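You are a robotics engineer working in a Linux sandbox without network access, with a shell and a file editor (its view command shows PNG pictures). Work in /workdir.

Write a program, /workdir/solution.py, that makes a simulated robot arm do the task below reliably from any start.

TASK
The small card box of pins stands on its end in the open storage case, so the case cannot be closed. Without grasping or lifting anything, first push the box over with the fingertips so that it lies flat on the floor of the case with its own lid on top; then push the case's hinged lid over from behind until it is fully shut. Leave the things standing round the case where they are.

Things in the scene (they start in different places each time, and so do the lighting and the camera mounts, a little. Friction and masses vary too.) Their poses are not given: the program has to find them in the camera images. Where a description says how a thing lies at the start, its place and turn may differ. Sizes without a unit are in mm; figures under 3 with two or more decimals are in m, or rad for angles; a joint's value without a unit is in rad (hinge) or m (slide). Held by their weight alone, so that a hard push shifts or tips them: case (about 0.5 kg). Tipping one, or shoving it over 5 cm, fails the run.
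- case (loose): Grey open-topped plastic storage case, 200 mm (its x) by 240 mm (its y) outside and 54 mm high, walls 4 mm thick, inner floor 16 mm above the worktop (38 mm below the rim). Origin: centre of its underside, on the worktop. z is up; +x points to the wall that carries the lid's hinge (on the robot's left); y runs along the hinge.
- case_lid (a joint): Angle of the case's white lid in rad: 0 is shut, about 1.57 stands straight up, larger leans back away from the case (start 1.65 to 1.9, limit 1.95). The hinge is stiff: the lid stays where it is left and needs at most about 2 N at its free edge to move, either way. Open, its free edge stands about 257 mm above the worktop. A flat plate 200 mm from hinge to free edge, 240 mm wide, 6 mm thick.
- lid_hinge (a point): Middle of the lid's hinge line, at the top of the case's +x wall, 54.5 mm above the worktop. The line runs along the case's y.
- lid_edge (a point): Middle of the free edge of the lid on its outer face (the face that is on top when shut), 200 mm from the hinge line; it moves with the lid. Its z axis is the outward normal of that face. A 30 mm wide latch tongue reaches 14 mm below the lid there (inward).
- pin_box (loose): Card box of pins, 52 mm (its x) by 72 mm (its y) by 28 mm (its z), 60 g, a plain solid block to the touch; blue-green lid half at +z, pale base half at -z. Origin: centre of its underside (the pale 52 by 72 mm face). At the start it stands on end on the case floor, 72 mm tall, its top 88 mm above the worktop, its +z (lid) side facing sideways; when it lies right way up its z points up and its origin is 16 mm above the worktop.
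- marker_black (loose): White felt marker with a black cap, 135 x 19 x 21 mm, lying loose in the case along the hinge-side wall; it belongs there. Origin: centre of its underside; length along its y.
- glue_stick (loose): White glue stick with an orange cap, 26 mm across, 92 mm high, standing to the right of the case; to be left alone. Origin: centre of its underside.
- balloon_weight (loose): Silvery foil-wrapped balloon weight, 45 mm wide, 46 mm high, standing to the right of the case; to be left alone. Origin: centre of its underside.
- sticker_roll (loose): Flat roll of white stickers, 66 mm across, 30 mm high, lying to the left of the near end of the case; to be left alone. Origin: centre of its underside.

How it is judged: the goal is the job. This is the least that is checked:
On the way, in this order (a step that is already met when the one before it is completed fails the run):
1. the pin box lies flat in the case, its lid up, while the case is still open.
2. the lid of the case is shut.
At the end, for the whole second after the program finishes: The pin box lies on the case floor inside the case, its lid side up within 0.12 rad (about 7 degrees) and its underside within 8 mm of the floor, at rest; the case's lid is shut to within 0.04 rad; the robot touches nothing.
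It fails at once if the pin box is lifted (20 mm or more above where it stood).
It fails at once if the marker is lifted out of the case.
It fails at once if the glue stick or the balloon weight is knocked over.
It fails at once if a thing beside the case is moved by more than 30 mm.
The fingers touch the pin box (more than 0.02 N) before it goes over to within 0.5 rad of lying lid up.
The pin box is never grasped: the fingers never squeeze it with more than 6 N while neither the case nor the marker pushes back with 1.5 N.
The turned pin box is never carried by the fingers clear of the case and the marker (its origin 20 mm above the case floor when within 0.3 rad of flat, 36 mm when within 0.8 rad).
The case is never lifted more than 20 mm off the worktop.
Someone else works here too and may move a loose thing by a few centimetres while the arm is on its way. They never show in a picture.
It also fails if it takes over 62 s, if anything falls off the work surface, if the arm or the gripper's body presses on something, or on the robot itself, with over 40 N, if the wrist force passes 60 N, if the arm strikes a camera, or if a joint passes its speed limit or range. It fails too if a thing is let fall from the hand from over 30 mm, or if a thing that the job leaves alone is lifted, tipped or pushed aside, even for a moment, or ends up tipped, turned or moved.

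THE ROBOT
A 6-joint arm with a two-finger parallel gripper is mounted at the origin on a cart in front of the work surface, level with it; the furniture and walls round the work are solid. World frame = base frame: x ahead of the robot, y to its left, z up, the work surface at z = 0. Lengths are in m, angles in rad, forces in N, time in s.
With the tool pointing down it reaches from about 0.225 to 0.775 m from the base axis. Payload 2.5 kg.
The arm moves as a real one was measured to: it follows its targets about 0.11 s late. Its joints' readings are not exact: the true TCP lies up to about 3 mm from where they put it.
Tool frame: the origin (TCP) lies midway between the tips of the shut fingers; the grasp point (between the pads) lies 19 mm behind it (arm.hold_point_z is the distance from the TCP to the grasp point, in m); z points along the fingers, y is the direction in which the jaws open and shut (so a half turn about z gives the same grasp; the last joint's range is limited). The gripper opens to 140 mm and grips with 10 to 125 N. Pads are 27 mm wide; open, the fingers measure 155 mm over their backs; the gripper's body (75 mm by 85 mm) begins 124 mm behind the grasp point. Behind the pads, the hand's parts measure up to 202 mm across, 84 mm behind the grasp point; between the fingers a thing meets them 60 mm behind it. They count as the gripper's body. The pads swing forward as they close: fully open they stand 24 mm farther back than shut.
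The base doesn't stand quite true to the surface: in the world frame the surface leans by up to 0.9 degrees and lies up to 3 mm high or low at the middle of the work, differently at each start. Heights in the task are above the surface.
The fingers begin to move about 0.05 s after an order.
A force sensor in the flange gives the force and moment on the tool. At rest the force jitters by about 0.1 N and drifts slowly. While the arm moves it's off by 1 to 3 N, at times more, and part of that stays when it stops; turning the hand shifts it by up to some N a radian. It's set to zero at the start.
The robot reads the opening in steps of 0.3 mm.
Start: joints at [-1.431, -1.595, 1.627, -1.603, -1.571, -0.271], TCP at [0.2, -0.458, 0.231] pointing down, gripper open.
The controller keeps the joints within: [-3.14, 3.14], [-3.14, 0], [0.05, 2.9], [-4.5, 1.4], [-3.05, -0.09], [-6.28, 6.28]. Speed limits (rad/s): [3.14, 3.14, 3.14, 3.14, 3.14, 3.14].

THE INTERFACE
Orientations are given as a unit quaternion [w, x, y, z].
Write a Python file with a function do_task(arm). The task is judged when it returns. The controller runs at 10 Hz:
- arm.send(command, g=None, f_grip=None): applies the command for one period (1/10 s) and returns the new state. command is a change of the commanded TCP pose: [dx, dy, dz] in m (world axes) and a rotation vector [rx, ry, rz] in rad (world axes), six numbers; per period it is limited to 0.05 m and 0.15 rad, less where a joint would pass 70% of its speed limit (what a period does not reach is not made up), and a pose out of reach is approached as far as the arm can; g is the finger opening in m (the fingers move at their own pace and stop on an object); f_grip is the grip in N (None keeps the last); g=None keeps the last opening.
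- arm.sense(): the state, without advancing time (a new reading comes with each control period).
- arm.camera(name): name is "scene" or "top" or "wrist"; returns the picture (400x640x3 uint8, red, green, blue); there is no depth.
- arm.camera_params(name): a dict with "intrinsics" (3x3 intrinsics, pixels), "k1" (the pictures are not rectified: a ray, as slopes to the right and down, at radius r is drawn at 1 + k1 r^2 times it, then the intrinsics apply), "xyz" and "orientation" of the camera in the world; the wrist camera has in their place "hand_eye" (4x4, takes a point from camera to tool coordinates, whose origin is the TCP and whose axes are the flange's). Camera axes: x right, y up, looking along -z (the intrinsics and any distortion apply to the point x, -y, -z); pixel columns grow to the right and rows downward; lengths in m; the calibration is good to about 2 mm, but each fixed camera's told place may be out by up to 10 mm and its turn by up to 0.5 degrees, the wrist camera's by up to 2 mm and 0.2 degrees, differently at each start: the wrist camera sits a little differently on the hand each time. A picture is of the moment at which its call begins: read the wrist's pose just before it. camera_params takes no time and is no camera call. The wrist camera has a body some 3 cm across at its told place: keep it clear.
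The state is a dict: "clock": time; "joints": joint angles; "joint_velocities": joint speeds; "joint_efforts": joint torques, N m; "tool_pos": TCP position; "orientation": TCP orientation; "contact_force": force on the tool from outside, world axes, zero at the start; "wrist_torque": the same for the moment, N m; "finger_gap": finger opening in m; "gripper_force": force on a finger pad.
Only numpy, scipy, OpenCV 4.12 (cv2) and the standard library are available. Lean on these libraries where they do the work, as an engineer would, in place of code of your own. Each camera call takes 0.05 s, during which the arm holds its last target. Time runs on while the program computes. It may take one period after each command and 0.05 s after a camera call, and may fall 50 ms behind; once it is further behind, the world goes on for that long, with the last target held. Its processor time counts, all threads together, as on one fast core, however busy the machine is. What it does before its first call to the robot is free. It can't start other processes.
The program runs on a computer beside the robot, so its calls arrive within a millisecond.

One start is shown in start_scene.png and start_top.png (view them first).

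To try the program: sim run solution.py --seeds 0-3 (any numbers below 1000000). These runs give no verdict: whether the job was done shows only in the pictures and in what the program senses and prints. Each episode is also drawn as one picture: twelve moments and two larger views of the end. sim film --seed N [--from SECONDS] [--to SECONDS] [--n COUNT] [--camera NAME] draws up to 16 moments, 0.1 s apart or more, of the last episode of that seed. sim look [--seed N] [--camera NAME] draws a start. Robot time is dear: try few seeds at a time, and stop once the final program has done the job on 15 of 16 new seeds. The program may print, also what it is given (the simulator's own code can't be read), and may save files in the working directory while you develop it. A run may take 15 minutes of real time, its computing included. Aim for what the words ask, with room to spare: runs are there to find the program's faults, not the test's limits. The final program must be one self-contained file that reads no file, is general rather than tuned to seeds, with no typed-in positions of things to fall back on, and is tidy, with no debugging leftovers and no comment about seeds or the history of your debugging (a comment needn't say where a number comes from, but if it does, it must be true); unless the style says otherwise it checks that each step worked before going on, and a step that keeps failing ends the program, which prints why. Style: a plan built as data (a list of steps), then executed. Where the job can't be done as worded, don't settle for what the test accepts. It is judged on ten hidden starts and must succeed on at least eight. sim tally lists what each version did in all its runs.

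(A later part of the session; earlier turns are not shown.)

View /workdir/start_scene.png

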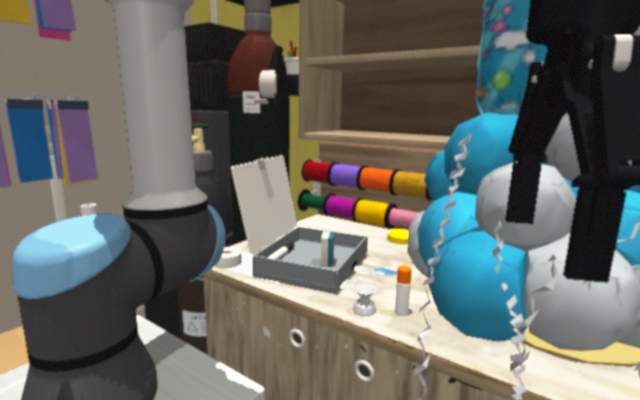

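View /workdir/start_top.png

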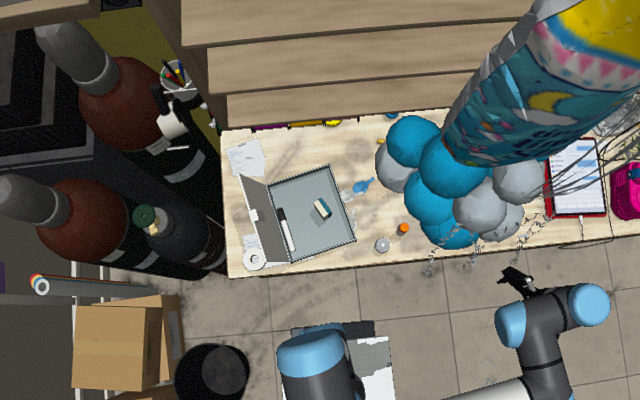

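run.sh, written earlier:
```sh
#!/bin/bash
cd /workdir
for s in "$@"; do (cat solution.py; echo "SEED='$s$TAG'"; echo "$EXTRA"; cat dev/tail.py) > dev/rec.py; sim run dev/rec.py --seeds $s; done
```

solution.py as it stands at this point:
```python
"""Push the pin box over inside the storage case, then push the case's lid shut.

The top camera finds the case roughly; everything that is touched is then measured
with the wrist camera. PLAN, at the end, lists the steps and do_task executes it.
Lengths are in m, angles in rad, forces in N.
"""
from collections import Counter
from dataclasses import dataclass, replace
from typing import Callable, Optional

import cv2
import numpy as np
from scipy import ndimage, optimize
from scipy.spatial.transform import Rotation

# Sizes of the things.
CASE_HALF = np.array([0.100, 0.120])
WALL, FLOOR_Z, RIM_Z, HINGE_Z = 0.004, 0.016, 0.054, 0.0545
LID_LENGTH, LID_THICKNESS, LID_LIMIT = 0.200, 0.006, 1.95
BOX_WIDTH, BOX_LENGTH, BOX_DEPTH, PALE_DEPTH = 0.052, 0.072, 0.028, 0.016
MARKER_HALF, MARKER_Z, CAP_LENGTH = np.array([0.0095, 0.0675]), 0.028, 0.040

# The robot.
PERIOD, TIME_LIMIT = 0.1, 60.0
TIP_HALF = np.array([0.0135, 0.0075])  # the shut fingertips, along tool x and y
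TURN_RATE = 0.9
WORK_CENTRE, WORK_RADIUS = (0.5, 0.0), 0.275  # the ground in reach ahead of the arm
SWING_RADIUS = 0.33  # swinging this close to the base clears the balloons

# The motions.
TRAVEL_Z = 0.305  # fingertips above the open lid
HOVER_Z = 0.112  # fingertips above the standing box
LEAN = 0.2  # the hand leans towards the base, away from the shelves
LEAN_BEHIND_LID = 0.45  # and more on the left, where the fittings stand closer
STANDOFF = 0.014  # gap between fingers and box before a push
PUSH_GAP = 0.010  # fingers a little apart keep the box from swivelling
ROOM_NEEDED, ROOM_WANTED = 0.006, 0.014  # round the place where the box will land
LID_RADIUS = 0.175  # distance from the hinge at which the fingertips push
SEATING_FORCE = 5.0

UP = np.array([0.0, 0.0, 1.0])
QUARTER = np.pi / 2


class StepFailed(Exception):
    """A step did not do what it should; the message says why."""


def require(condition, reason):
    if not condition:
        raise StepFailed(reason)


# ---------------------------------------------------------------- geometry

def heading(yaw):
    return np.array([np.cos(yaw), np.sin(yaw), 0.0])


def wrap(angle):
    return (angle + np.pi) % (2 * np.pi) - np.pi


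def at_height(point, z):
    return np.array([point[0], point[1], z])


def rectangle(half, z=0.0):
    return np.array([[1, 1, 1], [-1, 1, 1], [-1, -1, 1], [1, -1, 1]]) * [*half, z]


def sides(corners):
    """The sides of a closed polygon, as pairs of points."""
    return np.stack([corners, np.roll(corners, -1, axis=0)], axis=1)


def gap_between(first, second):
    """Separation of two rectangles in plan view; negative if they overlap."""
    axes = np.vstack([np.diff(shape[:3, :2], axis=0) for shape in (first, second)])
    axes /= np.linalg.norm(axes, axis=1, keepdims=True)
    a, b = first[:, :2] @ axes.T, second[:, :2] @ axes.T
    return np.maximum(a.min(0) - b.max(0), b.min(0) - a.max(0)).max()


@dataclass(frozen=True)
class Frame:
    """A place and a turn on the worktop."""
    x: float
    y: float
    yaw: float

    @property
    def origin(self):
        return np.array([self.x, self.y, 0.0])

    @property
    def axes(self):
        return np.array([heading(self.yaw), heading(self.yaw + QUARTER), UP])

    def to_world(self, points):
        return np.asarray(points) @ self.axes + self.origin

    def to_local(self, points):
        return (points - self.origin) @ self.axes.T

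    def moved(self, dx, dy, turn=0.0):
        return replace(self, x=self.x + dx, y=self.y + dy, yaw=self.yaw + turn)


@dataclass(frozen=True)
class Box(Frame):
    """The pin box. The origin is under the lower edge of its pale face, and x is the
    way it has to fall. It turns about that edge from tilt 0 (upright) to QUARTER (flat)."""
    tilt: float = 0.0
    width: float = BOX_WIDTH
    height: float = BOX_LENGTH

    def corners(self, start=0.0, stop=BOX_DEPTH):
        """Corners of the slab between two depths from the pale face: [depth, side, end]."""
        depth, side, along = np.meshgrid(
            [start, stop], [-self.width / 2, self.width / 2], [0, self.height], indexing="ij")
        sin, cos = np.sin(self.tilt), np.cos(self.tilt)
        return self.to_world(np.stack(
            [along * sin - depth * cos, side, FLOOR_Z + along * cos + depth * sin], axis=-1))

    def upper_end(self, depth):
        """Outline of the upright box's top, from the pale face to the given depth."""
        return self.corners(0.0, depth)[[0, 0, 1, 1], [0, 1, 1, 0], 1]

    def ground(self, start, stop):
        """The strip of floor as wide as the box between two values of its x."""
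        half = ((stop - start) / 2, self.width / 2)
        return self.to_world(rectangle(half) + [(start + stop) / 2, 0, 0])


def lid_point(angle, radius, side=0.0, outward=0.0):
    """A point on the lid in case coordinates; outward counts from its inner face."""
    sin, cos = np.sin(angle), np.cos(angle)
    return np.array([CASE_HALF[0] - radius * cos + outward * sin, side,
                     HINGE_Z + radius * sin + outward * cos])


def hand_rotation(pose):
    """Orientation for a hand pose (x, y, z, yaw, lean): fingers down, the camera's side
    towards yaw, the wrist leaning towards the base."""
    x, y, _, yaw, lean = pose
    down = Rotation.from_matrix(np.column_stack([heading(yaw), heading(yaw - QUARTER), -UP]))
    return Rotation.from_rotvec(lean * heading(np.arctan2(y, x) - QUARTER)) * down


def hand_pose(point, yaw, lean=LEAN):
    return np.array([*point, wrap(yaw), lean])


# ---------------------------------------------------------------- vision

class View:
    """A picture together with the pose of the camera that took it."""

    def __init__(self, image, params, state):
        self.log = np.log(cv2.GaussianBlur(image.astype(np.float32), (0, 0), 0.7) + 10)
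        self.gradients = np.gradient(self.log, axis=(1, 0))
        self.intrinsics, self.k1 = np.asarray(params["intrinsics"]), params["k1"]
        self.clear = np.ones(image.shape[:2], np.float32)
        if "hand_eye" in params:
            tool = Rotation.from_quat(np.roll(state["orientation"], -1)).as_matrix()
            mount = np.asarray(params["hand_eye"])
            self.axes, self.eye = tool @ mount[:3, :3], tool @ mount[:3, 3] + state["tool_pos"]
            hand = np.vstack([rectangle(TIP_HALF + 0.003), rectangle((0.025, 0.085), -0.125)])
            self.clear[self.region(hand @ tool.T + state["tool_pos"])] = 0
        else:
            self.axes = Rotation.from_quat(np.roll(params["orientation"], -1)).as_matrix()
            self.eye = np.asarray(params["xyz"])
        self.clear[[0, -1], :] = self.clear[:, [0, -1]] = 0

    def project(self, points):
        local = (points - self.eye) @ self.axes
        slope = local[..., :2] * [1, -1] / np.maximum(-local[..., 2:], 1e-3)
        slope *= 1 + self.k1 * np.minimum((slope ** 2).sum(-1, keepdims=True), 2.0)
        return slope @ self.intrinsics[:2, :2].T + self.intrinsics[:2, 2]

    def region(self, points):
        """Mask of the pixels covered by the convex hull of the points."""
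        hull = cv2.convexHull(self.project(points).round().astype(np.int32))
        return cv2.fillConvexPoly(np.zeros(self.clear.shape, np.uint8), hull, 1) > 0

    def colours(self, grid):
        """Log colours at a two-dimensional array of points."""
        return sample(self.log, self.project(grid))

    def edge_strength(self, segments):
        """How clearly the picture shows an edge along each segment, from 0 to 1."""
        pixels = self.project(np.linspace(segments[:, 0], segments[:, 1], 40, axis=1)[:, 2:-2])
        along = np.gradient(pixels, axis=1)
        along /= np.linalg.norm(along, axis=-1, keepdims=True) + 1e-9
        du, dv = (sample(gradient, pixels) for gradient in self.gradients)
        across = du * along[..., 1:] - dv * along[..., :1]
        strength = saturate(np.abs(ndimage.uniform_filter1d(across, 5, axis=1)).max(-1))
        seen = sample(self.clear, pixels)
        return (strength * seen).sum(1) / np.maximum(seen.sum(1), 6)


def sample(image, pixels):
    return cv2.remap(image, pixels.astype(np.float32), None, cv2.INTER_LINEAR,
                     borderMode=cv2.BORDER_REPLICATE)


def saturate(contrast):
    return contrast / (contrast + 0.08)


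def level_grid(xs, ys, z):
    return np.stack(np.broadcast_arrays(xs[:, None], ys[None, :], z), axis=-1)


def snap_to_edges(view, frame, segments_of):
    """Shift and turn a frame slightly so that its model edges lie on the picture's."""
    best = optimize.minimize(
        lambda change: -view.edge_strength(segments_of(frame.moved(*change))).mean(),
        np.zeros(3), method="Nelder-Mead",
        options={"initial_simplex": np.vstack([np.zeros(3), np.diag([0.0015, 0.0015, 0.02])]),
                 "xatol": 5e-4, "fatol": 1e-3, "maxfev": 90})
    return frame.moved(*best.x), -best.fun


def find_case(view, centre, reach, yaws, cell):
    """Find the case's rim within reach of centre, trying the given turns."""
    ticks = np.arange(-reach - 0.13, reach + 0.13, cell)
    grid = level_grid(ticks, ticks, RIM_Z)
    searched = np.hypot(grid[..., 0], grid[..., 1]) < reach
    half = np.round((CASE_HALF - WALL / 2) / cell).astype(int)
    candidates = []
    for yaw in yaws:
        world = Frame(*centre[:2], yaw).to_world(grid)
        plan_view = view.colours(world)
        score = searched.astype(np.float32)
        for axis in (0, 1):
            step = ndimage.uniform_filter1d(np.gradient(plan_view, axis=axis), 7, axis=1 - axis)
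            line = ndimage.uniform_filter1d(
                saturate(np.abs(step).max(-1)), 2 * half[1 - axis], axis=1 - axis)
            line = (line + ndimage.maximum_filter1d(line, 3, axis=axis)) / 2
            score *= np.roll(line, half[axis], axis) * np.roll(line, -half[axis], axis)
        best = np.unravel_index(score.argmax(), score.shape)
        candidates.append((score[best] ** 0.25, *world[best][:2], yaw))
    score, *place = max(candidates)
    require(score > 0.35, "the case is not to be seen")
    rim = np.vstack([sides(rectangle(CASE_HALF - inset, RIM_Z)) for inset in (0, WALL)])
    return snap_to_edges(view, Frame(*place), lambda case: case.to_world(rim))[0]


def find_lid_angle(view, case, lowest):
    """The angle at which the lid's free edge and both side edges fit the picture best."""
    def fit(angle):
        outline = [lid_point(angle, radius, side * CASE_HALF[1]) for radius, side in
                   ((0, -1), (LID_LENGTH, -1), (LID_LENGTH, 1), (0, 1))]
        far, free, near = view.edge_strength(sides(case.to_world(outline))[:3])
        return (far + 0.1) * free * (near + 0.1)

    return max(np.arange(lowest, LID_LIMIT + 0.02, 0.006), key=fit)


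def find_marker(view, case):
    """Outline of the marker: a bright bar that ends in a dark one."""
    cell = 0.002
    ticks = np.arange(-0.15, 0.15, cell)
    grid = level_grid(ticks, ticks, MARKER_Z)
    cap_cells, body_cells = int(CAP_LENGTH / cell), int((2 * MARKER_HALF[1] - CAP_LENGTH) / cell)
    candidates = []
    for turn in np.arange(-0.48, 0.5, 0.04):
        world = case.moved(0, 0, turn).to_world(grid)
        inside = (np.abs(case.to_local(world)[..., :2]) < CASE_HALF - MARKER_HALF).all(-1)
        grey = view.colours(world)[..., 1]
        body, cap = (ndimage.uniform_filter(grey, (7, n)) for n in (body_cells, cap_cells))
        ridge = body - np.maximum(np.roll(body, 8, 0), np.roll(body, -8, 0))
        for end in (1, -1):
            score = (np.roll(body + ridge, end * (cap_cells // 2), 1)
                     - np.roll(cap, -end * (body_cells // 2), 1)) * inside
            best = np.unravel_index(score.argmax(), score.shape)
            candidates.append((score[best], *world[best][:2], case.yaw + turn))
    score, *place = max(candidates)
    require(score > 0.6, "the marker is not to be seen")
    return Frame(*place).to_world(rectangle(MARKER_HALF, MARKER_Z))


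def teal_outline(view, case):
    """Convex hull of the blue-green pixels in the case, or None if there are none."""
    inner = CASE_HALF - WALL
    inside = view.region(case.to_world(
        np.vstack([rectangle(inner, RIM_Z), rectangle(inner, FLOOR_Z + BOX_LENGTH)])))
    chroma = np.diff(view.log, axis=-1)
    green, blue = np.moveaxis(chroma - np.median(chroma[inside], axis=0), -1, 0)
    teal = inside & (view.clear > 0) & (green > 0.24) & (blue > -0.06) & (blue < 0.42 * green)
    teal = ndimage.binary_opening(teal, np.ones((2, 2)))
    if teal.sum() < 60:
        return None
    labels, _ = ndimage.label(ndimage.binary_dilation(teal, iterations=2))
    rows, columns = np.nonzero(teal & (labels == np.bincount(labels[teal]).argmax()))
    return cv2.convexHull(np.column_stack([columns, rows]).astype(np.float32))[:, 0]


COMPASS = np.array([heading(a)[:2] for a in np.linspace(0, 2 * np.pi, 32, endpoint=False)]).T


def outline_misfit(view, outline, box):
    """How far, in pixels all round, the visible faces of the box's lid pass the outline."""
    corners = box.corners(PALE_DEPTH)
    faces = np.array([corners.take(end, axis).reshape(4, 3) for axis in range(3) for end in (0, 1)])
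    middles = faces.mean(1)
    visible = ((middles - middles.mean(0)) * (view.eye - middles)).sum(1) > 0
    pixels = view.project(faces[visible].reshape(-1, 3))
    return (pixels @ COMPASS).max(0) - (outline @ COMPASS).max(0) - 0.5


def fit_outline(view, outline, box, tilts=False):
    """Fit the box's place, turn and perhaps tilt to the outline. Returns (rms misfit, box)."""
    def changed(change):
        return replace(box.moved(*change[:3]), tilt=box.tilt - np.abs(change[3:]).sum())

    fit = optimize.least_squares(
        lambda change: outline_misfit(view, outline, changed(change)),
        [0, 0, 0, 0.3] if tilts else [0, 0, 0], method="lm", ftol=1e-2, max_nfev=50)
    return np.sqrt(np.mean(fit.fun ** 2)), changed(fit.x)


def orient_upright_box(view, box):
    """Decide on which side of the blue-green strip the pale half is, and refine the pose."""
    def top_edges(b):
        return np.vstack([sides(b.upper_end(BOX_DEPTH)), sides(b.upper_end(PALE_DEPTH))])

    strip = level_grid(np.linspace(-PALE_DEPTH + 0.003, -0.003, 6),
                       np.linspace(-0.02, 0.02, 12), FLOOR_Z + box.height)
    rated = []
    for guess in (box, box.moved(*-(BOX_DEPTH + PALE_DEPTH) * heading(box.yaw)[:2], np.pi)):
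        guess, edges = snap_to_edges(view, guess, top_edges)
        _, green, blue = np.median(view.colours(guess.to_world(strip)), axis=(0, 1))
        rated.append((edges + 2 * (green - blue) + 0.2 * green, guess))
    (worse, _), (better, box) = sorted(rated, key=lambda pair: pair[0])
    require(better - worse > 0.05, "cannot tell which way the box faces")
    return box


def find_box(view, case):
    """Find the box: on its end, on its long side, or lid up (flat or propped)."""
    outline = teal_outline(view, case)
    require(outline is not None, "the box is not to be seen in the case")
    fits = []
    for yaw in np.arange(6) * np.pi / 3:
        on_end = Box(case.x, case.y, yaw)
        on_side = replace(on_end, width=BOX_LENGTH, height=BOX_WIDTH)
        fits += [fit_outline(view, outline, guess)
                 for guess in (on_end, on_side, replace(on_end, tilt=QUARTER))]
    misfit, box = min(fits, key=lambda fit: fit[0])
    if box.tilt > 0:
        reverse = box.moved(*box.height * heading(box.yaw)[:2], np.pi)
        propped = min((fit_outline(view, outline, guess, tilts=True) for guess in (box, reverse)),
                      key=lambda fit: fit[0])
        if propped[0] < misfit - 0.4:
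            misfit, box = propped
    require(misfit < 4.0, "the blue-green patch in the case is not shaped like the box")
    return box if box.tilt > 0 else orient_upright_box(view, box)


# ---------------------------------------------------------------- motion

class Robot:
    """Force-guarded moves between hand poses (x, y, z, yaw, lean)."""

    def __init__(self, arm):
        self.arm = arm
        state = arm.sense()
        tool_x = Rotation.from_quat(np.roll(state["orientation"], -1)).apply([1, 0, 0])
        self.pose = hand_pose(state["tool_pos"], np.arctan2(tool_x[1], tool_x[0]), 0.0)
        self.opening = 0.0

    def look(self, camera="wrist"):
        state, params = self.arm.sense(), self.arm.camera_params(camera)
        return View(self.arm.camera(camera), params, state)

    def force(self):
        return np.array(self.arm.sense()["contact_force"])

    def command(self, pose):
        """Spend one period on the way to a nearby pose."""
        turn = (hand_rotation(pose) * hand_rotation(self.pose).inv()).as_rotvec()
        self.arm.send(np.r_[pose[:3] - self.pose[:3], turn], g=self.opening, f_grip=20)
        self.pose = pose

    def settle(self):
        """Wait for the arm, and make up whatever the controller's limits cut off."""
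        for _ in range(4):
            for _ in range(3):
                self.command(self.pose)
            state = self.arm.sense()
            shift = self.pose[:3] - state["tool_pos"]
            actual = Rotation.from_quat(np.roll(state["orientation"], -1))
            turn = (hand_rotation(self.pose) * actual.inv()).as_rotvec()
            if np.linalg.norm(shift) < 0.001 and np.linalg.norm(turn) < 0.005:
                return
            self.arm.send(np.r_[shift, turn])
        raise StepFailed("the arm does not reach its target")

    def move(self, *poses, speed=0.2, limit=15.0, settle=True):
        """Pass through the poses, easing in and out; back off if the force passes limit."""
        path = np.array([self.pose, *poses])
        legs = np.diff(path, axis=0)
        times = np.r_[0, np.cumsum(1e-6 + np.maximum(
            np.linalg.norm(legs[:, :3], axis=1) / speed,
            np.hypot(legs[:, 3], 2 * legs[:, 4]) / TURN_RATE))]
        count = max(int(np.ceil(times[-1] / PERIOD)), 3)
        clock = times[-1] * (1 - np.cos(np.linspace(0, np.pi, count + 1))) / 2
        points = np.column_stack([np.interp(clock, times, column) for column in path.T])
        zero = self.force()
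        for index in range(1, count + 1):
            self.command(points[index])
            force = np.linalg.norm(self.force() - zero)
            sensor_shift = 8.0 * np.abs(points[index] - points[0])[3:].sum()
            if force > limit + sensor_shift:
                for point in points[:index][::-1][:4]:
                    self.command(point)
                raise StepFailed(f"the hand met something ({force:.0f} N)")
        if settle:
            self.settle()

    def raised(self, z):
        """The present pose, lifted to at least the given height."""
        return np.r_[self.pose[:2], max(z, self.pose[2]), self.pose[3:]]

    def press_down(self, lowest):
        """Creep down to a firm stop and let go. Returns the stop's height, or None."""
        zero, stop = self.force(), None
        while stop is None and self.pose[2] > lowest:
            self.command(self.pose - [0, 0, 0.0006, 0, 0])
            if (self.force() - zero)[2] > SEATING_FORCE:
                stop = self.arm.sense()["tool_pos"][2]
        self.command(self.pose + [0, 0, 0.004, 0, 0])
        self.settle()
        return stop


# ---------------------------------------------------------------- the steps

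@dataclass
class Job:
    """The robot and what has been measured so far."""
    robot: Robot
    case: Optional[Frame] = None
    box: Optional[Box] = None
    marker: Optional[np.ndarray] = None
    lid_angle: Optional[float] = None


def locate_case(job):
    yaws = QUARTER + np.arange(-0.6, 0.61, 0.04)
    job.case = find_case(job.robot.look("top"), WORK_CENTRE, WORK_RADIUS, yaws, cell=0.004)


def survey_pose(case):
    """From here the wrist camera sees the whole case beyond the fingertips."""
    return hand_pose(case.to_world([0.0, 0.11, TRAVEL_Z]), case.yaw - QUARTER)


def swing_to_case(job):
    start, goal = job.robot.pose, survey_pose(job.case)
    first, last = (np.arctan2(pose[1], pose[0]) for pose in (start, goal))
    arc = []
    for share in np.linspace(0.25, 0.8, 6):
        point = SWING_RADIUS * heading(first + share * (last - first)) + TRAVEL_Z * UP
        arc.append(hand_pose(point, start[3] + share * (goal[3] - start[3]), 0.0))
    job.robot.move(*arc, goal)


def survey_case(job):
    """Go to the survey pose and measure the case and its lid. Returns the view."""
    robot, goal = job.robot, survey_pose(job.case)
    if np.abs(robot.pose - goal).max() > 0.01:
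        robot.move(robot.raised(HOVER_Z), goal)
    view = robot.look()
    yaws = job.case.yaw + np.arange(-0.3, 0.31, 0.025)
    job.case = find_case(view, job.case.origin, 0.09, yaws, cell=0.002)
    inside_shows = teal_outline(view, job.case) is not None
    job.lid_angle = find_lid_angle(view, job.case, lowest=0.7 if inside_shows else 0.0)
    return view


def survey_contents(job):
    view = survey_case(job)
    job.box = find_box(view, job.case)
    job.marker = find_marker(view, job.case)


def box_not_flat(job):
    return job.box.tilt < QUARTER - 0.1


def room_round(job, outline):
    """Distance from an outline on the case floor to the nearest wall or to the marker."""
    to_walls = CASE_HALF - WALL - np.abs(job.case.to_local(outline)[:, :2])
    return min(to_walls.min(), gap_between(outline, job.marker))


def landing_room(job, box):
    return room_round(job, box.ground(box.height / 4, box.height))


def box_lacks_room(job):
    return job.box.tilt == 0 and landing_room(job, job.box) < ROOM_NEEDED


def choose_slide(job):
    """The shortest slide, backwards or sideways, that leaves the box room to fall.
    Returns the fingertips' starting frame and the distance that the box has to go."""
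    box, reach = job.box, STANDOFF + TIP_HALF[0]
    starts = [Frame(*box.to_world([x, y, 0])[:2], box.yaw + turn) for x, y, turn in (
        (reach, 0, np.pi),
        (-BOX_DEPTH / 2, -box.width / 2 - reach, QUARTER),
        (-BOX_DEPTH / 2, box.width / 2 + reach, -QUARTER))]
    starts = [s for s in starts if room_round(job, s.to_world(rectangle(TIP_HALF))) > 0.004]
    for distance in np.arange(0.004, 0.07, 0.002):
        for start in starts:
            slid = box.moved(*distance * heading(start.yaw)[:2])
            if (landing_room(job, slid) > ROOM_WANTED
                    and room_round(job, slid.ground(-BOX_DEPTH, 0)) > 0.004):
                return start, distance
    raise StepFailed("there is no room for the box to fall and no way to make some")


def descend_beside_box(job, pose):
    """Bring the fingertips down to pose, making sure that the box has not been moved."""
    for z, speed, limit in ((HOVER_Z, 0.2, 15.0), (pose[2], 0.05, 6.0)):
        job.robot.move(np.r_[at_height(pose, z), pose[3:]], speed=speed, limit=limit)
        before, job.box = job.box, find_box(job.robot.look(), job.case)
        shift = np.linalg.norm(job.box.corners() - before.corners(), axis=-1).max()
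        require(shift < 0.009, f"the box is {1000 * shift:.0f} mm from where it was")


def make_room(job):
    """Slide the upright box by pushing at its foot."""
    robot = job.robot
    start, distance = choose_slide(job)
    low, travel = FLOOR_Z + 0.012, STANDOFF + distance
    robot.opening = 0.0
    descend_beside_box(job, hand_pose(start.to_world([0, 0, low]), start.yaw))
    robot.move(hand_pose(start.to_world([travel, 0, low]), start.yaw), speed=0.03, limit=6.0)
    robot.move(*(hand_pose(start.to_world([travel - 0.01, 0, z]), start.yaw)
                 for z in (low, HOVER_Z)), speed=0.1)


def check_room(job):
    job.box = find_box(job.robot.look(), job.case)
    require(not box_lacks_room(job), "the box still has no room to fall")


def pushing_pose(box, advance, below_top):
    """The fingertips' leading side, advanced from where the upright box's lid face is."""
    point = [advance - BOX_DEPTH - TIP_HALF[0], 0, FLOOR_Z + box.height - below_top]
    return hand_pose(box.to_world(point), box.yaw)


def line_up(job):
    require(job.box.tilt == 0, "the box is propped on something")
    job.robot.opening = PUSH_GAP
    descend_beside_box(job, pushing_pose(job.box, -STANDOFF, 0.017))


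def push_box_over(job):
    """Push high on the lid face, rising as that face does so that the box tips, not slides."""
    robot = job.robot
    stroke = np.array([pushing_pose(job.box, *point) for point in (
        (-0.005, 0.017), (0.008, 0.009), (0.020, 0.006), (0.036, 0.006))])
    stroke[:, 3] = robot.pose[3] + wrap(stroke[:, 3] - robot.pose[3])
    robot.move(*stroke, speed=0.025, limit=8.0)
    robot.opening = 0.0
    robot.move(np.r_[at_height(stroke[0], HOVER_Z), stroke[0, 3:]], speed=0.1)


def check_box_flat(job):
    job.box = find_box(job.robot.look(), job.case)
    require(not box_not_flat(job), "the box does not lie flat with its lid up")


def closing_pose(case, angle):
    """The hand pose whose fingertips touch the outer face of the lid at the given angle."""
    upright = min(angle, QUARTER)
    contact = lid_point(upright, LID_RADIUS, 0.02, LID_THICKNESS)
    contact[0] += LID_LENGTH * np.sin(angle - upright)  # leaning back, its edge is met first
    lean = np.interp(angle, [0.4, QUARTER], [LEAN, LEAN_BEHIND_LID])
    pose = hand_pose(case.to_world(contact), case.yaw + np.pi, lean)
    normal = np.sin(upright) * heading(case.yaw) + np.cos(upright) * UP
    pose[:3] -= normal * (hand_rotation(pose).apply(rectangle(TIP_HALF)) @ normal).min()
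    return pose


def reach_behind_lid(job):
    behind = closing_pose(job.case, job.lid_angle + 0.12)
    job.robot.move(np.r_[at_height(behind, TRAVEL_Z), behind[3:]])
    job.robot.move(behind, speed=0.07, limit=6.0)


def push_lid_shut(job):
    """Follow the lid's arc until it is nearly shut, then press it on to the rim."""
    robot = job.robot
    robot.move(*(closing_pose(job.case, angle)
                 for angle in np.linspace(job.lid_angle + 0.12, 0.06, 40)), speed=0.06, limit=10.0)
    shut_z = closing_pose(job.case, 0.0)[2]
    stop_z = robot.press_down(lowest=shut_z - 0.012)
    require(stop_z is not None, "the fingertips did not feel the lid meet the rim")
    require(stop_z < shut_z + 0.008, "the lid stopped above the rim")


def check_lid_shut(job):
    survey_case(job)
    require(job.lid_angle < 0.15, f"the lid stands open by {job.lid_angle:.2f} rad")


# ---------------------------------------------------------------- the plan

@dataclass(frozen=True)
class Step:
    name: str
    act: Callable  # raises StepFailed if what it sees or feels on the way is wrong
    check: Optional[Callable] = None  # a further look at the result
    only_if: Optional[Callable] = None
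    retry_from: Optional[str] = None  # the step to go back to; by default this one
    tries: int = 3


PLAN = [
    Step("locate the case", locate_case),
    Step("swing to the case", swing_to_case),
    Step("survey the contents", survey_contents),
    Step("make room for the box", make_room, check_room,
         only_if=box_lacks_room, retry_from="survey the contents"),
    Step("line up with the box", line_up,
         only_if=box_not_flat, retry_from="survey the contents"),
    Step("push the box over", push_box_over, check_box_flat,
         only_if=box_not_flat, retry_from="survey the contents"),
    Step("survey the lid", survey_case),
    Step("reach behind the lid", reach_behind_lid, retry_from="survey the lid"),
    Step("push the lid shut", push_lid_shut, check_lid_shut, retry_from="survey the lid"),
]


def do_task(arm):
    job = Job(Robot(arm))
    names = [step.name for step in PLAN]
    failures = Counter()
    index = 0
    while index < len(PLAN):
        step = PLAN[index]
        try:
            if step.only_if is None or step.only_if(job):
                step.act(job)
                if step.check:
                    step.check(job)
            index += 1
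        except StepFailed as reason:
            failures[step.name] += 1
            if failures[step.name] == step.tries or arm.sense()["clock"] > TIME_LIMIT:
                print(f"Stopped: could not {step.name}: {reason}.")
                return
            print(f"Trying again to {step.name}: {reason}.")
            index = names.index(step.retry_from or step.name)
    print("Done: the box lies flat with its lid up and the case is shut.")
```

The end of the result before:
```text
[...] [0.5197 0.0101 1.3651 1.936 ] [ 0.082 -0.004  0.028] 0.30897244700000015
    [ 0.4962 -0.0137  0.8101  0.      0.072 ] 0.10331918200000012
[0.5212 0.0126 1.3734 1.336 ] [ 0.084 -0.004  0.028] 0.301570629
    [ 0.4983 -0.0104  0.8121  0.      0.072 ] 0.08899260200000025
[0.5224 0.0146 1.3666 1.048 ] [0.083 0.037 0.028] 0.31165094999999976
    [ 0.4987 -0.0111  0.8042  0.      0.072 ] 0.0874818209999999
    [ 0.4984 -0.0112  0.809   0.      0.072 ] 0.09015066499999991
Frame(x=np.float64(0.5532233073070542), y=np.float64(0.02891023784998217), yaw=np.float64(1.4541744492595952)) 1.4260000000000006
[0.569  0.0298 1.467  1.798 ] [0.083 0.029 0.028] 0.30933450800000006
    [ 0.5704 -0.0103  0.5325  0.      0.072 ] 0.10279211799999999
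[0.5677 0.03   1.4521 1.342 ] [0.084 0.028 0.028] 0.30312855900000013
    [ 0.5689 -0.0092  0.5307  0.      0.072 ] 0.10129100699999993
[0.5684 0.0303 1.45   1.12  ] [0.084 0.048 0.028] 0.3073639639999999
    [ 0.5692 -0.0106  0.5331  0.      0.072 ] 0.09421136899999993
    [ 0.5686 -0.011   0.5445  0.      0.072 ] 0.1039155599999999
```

```bash
cd /workdir; python3 - <<'E'
s=open('solution.py').read()
a=s.index('    def fit(angle):');b=s.index('    return max(np.arange(lowest')
s=s[:a]+'''    def fit(angle):
        corners = ((0, -1), (LID_LENGTH, -1), (LID_LENGTH, 1), (0, 1))
        faces = case.to_world([[lid_point(angle, radius, side * CASE_HALF[1], outward)
                                for radius, side in corners] for outward in (0, LID_THICKNESS)])
        far, free, near = np.mean([view.edge_strength(sides(face)[:3]) for face in faces], axis=0)
        return (far + 0.1) * free * (near + 0.1)

'''+s[b:]
s=s.replace('''    inside_shows = teal_outline(view, job.case) is not None
    job.lid_angle = find_lid_angle(view, job.case, lowest=0.7 if inside_shows else 0.0)
''','''    job.lid_angle = find_lid_angle(view, job.case, lowest=0.0 if job.lid_pushed else QUARTER)
''')
s=s.replace('''    lid_angle: Optional[float] = None
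''','''    lid_angle: Optional[float] = None
    lid_pushed: bool = False
''')
s=s.replace('''rim."""
    robot = job.robot
''','''rim."""
    robot, job.lid_pushed = job.robot, True
''')
open('solution.py','w').write(s)
E
dev/run.sh 5
cat > dev/show.py <<'E'
import sys,pickle,cv2,numpy as np
pics,st=pickle.load(open(f'/workdir/dev/data/r_{sys.argv[1]}.pk','rb'))
ims=[cv2.putText(p[1][...,::-1].copy(),f"{p[4]} {p[3]['clock']:.1f}",(5,20),0,.6,(0,0,255),2) for p in pics[1:]]
while len(ims)%3:ims.append(ims[0]*0)
cv2.imwrite('/workdir/dev/m.png',np.vstack([np.hstack(ims[k:k+3]) for k in range(0,len(ims),3)]))
for tag in sys.argv[2:]:
    S=[s for t,s in st if t==tag];print(tag)
    for s in S:print(round(s['clock'],1),(s['tool_pos']*1e3).round(1),(s['contact_force']-S[0]['contact_force']).round(1),round(s['finger_gap'],4))
E
python3 dev/show.py 5 push_lid_shut
```

View /workdir/dev/m.png

```text
seed 5: ran (28.82 s, 1.57 s of it while the program computed)
  peaks (forces smoothed over 0.04 s; joint_speed as a share of its limit): {'wrist_N': 10.62, 'joint_speed': 0.5}
  printed:
      0.3 locate_case: case 0.5532 0.0289 1.454
      4.0 survey_contents: case 0.5686 0.0282 1.456
      4.0 survey_contents: lid 1.817
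      4.2 survey_contents: box 0.5702 -0.0108 yaw 0.549 tilt 0.00 h 0.072 mid [0.6009 0.008 ]
      room mm 37.2 marker [0.085 0.027 0.028]
      5.9 line_up: box 0.5708 -0.0112 yaw 0.545 tilt 0.00 h 0.072 mid [0.6016 0.0075]
      7.3 line_up: box 0.5704 -0.0104 yaw 0.541 tilt 0.00 h 0.072 mid [0.6013 0.0082]
      10.8 check_box_flat: box 0.5712 -0.0102 yaw 0.541 tilt 1.57 h 0.072 mid [0.602  0.0083]
      room mm 36.1 marker [0.085 0.027 0.028]
      12.5 survey_case: case 0.5689 0.0286 1.456
      12.5 survey_case: lid 1.817
      stop-expected mm -0.2
      27.3 check_lid_shut: case 0.5722 0.0293 1.424
      27.4 check_lid_shut: lid 0.018
    Done: the box lies flat with its lid up and the case is shut.
seed 5 drawn, picture: /workdir/pics/film_4_5.png
1 run
push_lid_shut
16.2 [570.9 220.6 229.5] [0. 0. 0.] 0.0
16.3 [570.8 220.4 229.5] [ 0.5 -0.1 -0.1] 0.0
16.4 [570.7 219.6 229.5] [ 0.4  0.1 -0.3] 0.0
16.5 [570.6 218.4 229.5] [ 1.2 -0.3 -0. ] 0.0
16.6 [570.4 216.7 229.5] [ 1.4  0.8 -0.8] 0.0
16.7 [570.1 214.5 229.5] [ 0.3  0.5 -0.3] 0.0
16.8 [569.8 211.9 229.5] [-0.3 -0.   0.2] 0.0
16.9 [569.5 208.7 229.5] [ 0.2  0.3 -0.1] 0.0
17.0 [569.  205.2 229.5] [1.1 0.5 0.3] 0.0
17.1 [568.6 201.2 229.5] [1.  1.8 0. ] 0.0
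17.2 [568.2 196.9 229.8] [1.7 2.  2. ] -0.0
17.3 [567.7 192.  229.9] [1.1 1.8 2.7] -0.0
17.4 [567.1 186.7 229.8] [0.9 1.6 2.4] -0.0
17.5 [566.4 181.  229.8] [0.7 2.1 0.8] -0.0
17.6 [565.7 174.9 229.8] [0.2 1.2 1.6] -0.0
17.7 [564.9 168.5 229.8] [-0.   1.5 -0.2] -0.0
17.8 [564.2 161.7 229.7] [ 1.   2.2 -0.6] -0.0
17.9 [563.3 154.6 229.8] [1.5 0.6 0.2] -0.0
18.0 [562.4 147.2 229.9] [ 1.4  1.3 -1.6] -0.0
18.1 [561.4 139.6 230.2] [ 1.2  1.2 -1.3] 0.0
18.2 [560.5 131.6 230.4] [0.1 2.3 0. ] 0.0
18.3 [559.6 123.5 230.3] [ 0.   2.5 -0.7] 0.0
18.4 [558.7 115.2 229.7] [ 0.5  2.7 -1. ] 0.0
18.5 [557.7 106.6 228.8] [ 2.2  0.9 -1. ] 0.0
18.6 [556.7  98.  227.4] [ 2.2  2.4 -1. ] 0.0
18.7 [555.7  89.3 225.5] [ 1.1  2.5 -0.7] 0.0
18.8 [554.7  80.7 223.2] [ 2.2  1.9 -0.4] 0.0
18.9 [553.8  72.  220.4] [0.5 2.3 0.1] 0.0
19.0 [552.8  63.5 217.1] [ 1.4  2.6 -0.9] 0.0
19.1 [551.8  55.1 213.3] [ 1.4  2.9 -0.9] 0.0
19.2 [550.9  46.9 209. ] [ 1.6  2.8 -0.6] 0.0
19.3 [550.   39.  204.3] [1.9 2.1 0.4] 0.0
19.4 [549.1  31.4 199.3] [ 2.6  2.6 -0.3] 0.0
19.5 [548.3  24.  193.9] [2.3 2.7 0.1] -0.0
19.6 [547.5  17.1 188.2] [ 2.6  2.5 -0.3] -0.0
19.7 [546.7  10.5 182.2] [ 2.1  3.4 -0.6] -0.0
19.8 [546.    4.3 176. ] [ 3.4  2.7 -0.4] -0.0
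19.9 [545.3  -1.4 169.6] [2.  2.8 0. ] -0.0
20.0 [544.7  -6.7 163.1] [ 2.2  1.8 -0.1] -0.0
20.1 [544.2 -11.6 156.5] [1.  1.6 0.6] -0.0
20.2 [543.6 -16.  149.8] [2.9 1.2 0.3] -0.0
20.3 [543.2 -20.  143.3] [ 2.4  2.3 -0.6] -0.0
20.4 [542.8 -23.6 136.7] [3.1 2.  0.3] -0.0
20.5 [542.4 -26.8 130.3] [2.3 2.8 0.6] -0.0
20.6 [542.1 -29.6 124.2] [3.3 2.2 0.4] -0.0
20.7 [541.8 -32.  118.2] [ 2.2  0.9 -0.4] -0.0
20.8 [541.6 -34.  112.4] [ 2.6  1.8 -0.8] -0.0
20.9 [541.3 -35.8 107. ] [2.9 1.  0.2] -0.0
21.0 [541.2 -37.3 101.9] [2.4 1.6 0.7] -0.0
21.1 [541.  -38.5  97.2] [2.9 1.1 0.1] -0.0
21.2 [540.9 -39.6  92.8] [3.3 1.4 1.7] -0.0
21.3 [540.8 -40.4  88.9] [2.9 1.7 1.4] -0.0
21.4 [540.7 -41.   85.3] [3.3 2.8 0.9] -0.0
21.5 [540.7 -41.6  82.2] [3.1 1.5 0.3] -0.0
21.6 [540.6 -42.   79.6] [2.1 2.1 0.7] -0.0
21.7 [540.6 -42.2  77.4] [2.6 1.9 0.4] -0.0
21.8 [540.5 -42.5  75.7] [2.3 1.7 0.7] -0.0
21.9 [540.5 -42.6  74.5] [ 2.8  2.1 -0.2] -0.0
22.0 [540.5 -42.7  73.7] [2.5 1.9 0.1] -0.0
22.1 [540.5 -42.8  73.4] [3.  1.8 0.2] -0.0
22.2 [540.5 -42.8  73.4] [2.6 1.9 0. ] -0.0
22.3 [540.5 -42.8  73.4] [2.5 1.8 0.2] -0.0
22.4 [540.5 -42.8  73.3] [2.5 2.1 0.6] -0.0
22.5 [540.5 -42.8  72.8] [2.3 1.5 0.3] -0.0
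22.6 [540.5 -42.8  72.2] [2.4 1.3 0.2] -0.0
22.7 [540.5 -42.8  71.6] [2.4 1.9 0.4] -0.0
22.8 [540.5 -42.8  71. ] [2.4 1.6 0.3] -0.0
22.9 [540.5 -42.8  70.4] [2.2 1.4 0. ] -0.0
23.0 [540.5 -42.8  69.8] [ 2.4  1.2 -0.1] -0.0
23.1 [540.5 -42.9  69.2] [ 2.2  0.9 -0.4] -0.0
23.2 [540.5 -42.9  68.6] [2.1 1.1 0. ] -0.0
23.3 [540.5 -42.9  68. ] [ 2.1  1.1 -0.1] -0.0
23.4 [540.5 -42.9  67.4] [2.  1.2 0.7] -0.0
23.5 [540.5 -42.8  66.8] [1.8 1.3 0.7] -0.0
23.6 [540.5 -42.9  66.2] [2.1 0.9 0.4] -0.0
23.7 [540.5 -42.9  65.6] [1.8 0.9 0.2] -0.0
23.8 [540.5 -42.9  65. ] [2.1 0.7 0.1] -0.0
23.9 [540.5 -42.9  64.4] [2.3 0.7 0.1] -0.0
24.0 [540.5 -42.9  63.8] [ 2.2  0.8 -0. ] -0.0
24.1 [540.5 -42.9  63.2] [2.  0.6 0.1] -0.0
24.2 [540.5 -42.9  62.6] [1.7 0.7 0.8] -0.0
24.3 [540.6 -42.9  62.1] [0.1 0.6 4.6] 0.0
24.4 [540.8 -43.   61.9] [-1.4  1.4  9.2] 0.0
24.5 [540.8 -43.   62.3] [ 2.8  0.9 -0.1] -0.0
24.6 [540.6 -42.8  64.1] [ 2.3  1.3 -0.4] -0.0
24.7 [540.5 -42.8  64.7] [ 2.5  1.1 -0.8] -0.0
24.8 [540.5 -42.8  64.8] [ 2.7  1.1 -0.8] 0.0
```

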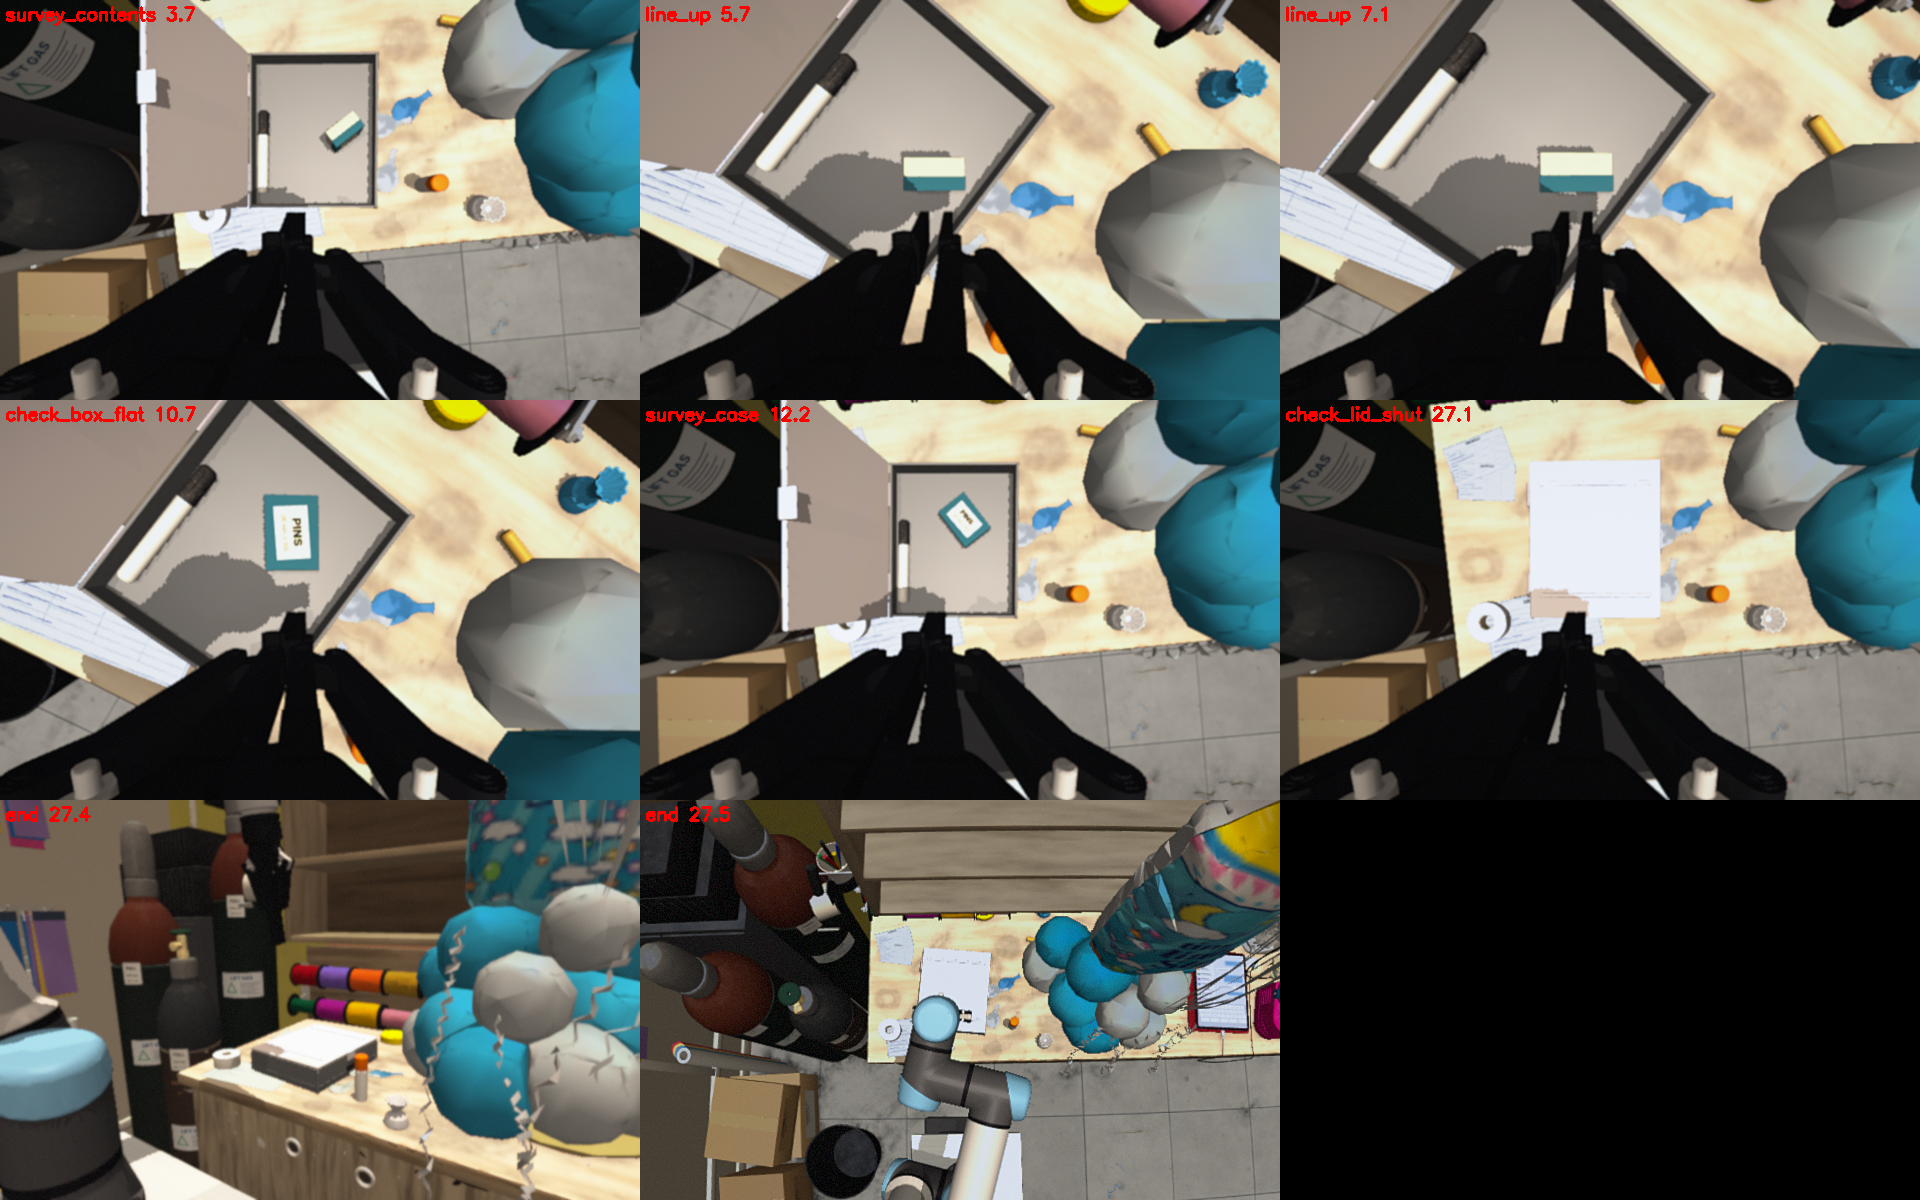

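```bash
cd /workdir; dev/run.sh 28 8 20 24
cat > dev/sheet.py <<'E'
import sys,pickle;sys.path.insert(0,'/workdir')
from solution import *
rows=[]
for s in sys.argv[1:]:
    pics,st=pickle.load(open(f'/workdir/dev/data/r_{s}.pk','rb'));row=[]
    for tag,cam,k in(('survey_contents','wrist',0),('line_up','wrist',-1),('check_box_flat','wrist',-1),('survey_case','wrist',0),('check_lid_shut','wrist',-1),('end','scene',0)):
        P=[p for p in pics if p[4]==tag and p[0]==cam]
        if not P: row.append(np.zeros((240,330,3),np.uint8));continue
        im=P[k][1][...,::-1]
        im=im[:240,130:460].copy() if cam=='wrist' else cv2.resize(im[175:335,200:420],(330,240),interpolation=cv2.INTER_CUBIC)
        row.append(cv2.putText(im,s,(5,20),0,.6,(0,0,255),2))
    rows.append(np.hstack(row))
cv2.imwrite('/workdir/dev/m.png',np.vstack(rows))
E
python3 dev/sheet.py 28 8 20 24
```

View /workdir/dev/m.png

```text
seed 28: ran (24.01 s, 2.11 s of it while the program computed)
  peaks (forces smoothed over 0.04 s; joint_speed as a share of its limit): {'wrist_N': 1.62, 'joint_speed': 0.47}
  printed:
      0.3 locate_case: case 0.6039 0.1333 1.350
      4.6 survey_contents: case 0.6141 0.1283 1.327
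      4.6 survey_contents: lid 1.685
    Trying again to survey the contents: the blue-green patch in the case is not shaped like the box.
      5.6 survey_contents: case 0.6143 0.1282 1.330
      5.6 survey_contents: lid 1.685
      5.7 survey_contents: box 0.6107 0.0887 yaw 2.223 tilt 0.00 h 0.072 mid [0.5889 0.1174]
      room mm 47.9 marker [0.086 0.016 0.028]
    Trying again to line up with the box: the blue-green patch in the case is not shaped like the box.
      12.4 survey_contents: case 0.6142 0.1283 1.331
      12.4 survey_contents: lid 1.685
      12.5 survey_contents: box 0.6107 0.0889 yaw 2.219 tilt 0.00 h 0.072 mid [0.589  0.1176]
      room mm 48.1 marker [0.086 0.016 0.028]
    Trying again to line up with the box: the blue-green patch in the case is not shaped like the box.
      19.2 survey_contents: case 0.6142 0.1284 1.332
      19.2 survey_contents: lid 1.685
      19.3 survey_contents: box 0.6107 0.0889 yaw 2.224 tilt 0.00 h 0.072 mid [0.5889 0.1175]
      room mm 48.0 marker [0.086 0.016 0.028]
    Stopped: could not line up with the box: the blue-green patch in the case is not shaped like the box.
seed 28 drawn, picture: /workdir/pics/film_5_28.png
1 run
seed 8: ran (20.24 s, 2.24 s of it while the program computed)
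  peaks (forces smoothed over 0.04 s; joint_speed as a share of its limit): {'wrist_N': 1.92, 'joint_speed': 0.45}
  printed:
      0.4 locate_case: case 0.5119 0.0385 1.715
      3.8 survey_contents: case 0.5206 0.0542 1.702
      3.8 survey_contents: lid 1.643
      3.9 survey_contents: box 0.5307 0.0296 yaw 1.453 tilt 0.00 h 0.072 mid [0.535  0.0653]
      room mm 20.1 marker [ 0.08  -0.005  0.028]
      6.0 line_up: box 0.5307 0.0285 yaw 1.453 tilt 0.00 h 0.072 mid [0.5349 0.0642]
    Trying again to line up with the box: the blue-green patch in the case is not shaped like the box.
      9.6 survey_contents: case 0.5214 0.0505 1.708
      9.6 survey_contents: lid 1.703
      9.7 survey_contents: box 0.5305 0.0297 yaw 1.449 tilt 0.00 h 0.072 mid [0.5348 0.0654]
      room mm 20.2 marker [ 0.084 -0.003  0.028]
      11.7 line_up: box 0.5308 0.0285 yaw 1.452 tilt 0.00 h 0.072 mid [0.5351 0.0642]
    Trying again to line up with the box: the blue-green patch in the case is not shaped like the box.
      15.3 survey_contents: case 0.5216 0.0503 1.706
      15.3 survey_contents: lid 1.667
      15.5 survey_contents: box 0.5305 0.0297 yaw 1.450 tilt 0.00 h 0.072 mid [0.5348 0.0654]
      room mm 20.0 marker [ 0.084 -0.003  0.028]
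      17.5 line_up: box 0.5308 0.0284 yaw 1.453 tilt 0.00 h 0.072 mid [0.5351 0.0642]
    Stopped: could not line up with the box: the blue-green patch in the case is not shaped like the box.
seed 8 drawn, picture: /workdir/pics/film_6_8.png
1 run
seed 20: ran (6.51 s, 1.31 s of it while the program computed)
  peaks (forces smoothed over 0.04 s; joint_speed as a share of its limit): {'wrist_N': 2.35, 'joint_speed': 0.29}
  printed:
      0.3 locate_case: case 0.4851 -0.0138 1.588
      3.6 survey_contents: case 0.4943 -0.0041 1.576
      3.6 survey_contents: lid 1.853
    Trying again to survey the contents: the blue-green patch in the case is not shaped like the box.
      4.6 survey_contents: case 0.4946 -0.0007 1.572
      4.6 survey_contents: lid 1.811
    Trying again to survey the contents: the blue-green patch in the case is not shaped like the box.
      5.0 survey_contents: case 0.4945 -0.0043 1.578
      5.0 survey_contents: lid 1.835
    Stopped: could not survey the contents: the blue-green patch in the case is not shaped like the box.
seed 20 drawn, picture: /workdir/pics/film_7_20.png
1 run
seed 24: ran (19.68 s, 2.18 s of it while the program computed)
  peaks (forces smoothed over 0.04 s; joint_speed as a share of its limit): {'wrist_N': 2.52, 'joint_speed': 0.42}
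  printed:
      0.3 locate_case: case 0.5558 -0.0234 1.783
      3.7 survey_contents: case 0.5733 -0.0383 1.773
      3.7 survey_contents: lid 1.631
      3.8 survey_contents: box 0.5860 -0.0666 yaw 1.393 tilt 0.00 h 0.072 mid [ 0.5923 -0.0312]
      room mm 28.0 marker [ 0.083 -0.019  0.028]
      5.8 line_up: box 0.5834 -0.0673 yaw 1.411 tilt 0.00 h 0.072 mid [ 0.5891 -0.0318]
    Trying again to line up with the box: the blue-green patch in the case is not shaped like the box.
      9.3 survey_contents: case 0.5730 -0.0392 1.793
      9.3 survey_contents: lid 1.667
      9.5 survey_contents: box 0.5856 -0.0666 yaw 1.409 tilt 0.00 h 0.072 mid [ 0.5914 -0.0311]
      room mm 27.2 marker [ 0.083 -0.021  0.028]
      11.4 line_up: box 0.5834 -0.0672 yaw 1.411 tilt 0.00 h 0.072 mid [ 0.5891 -0.0317]
    Trying again to line up with the box: the blue-green patch in the case is not shaped like the box.
      14.9 survey_contents: case 0.5736 -0.0382 1.774
      14.9 survey_contents: lid 1.631
      15.0 survey_contents: box 0.5858 -0.0667 yaw 1.401 tilt 0.00 h 0.072 mid [ 0.5918 -0.0312]
      room mm 28.1 marker [ 0.083 -0.019  0.028]
      16.9 line_up: box 0.5832 -0.0672 yaw 1.416 tilt 0.00 h 0.072 mid [ 0.5887 -0.0316]
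    Stopped: could not line up with the box: the blue-green patch in the case is not shaped like the box.
seed 24 drawn, picture: /workdir/pics/film_8_24.png
1 run
```

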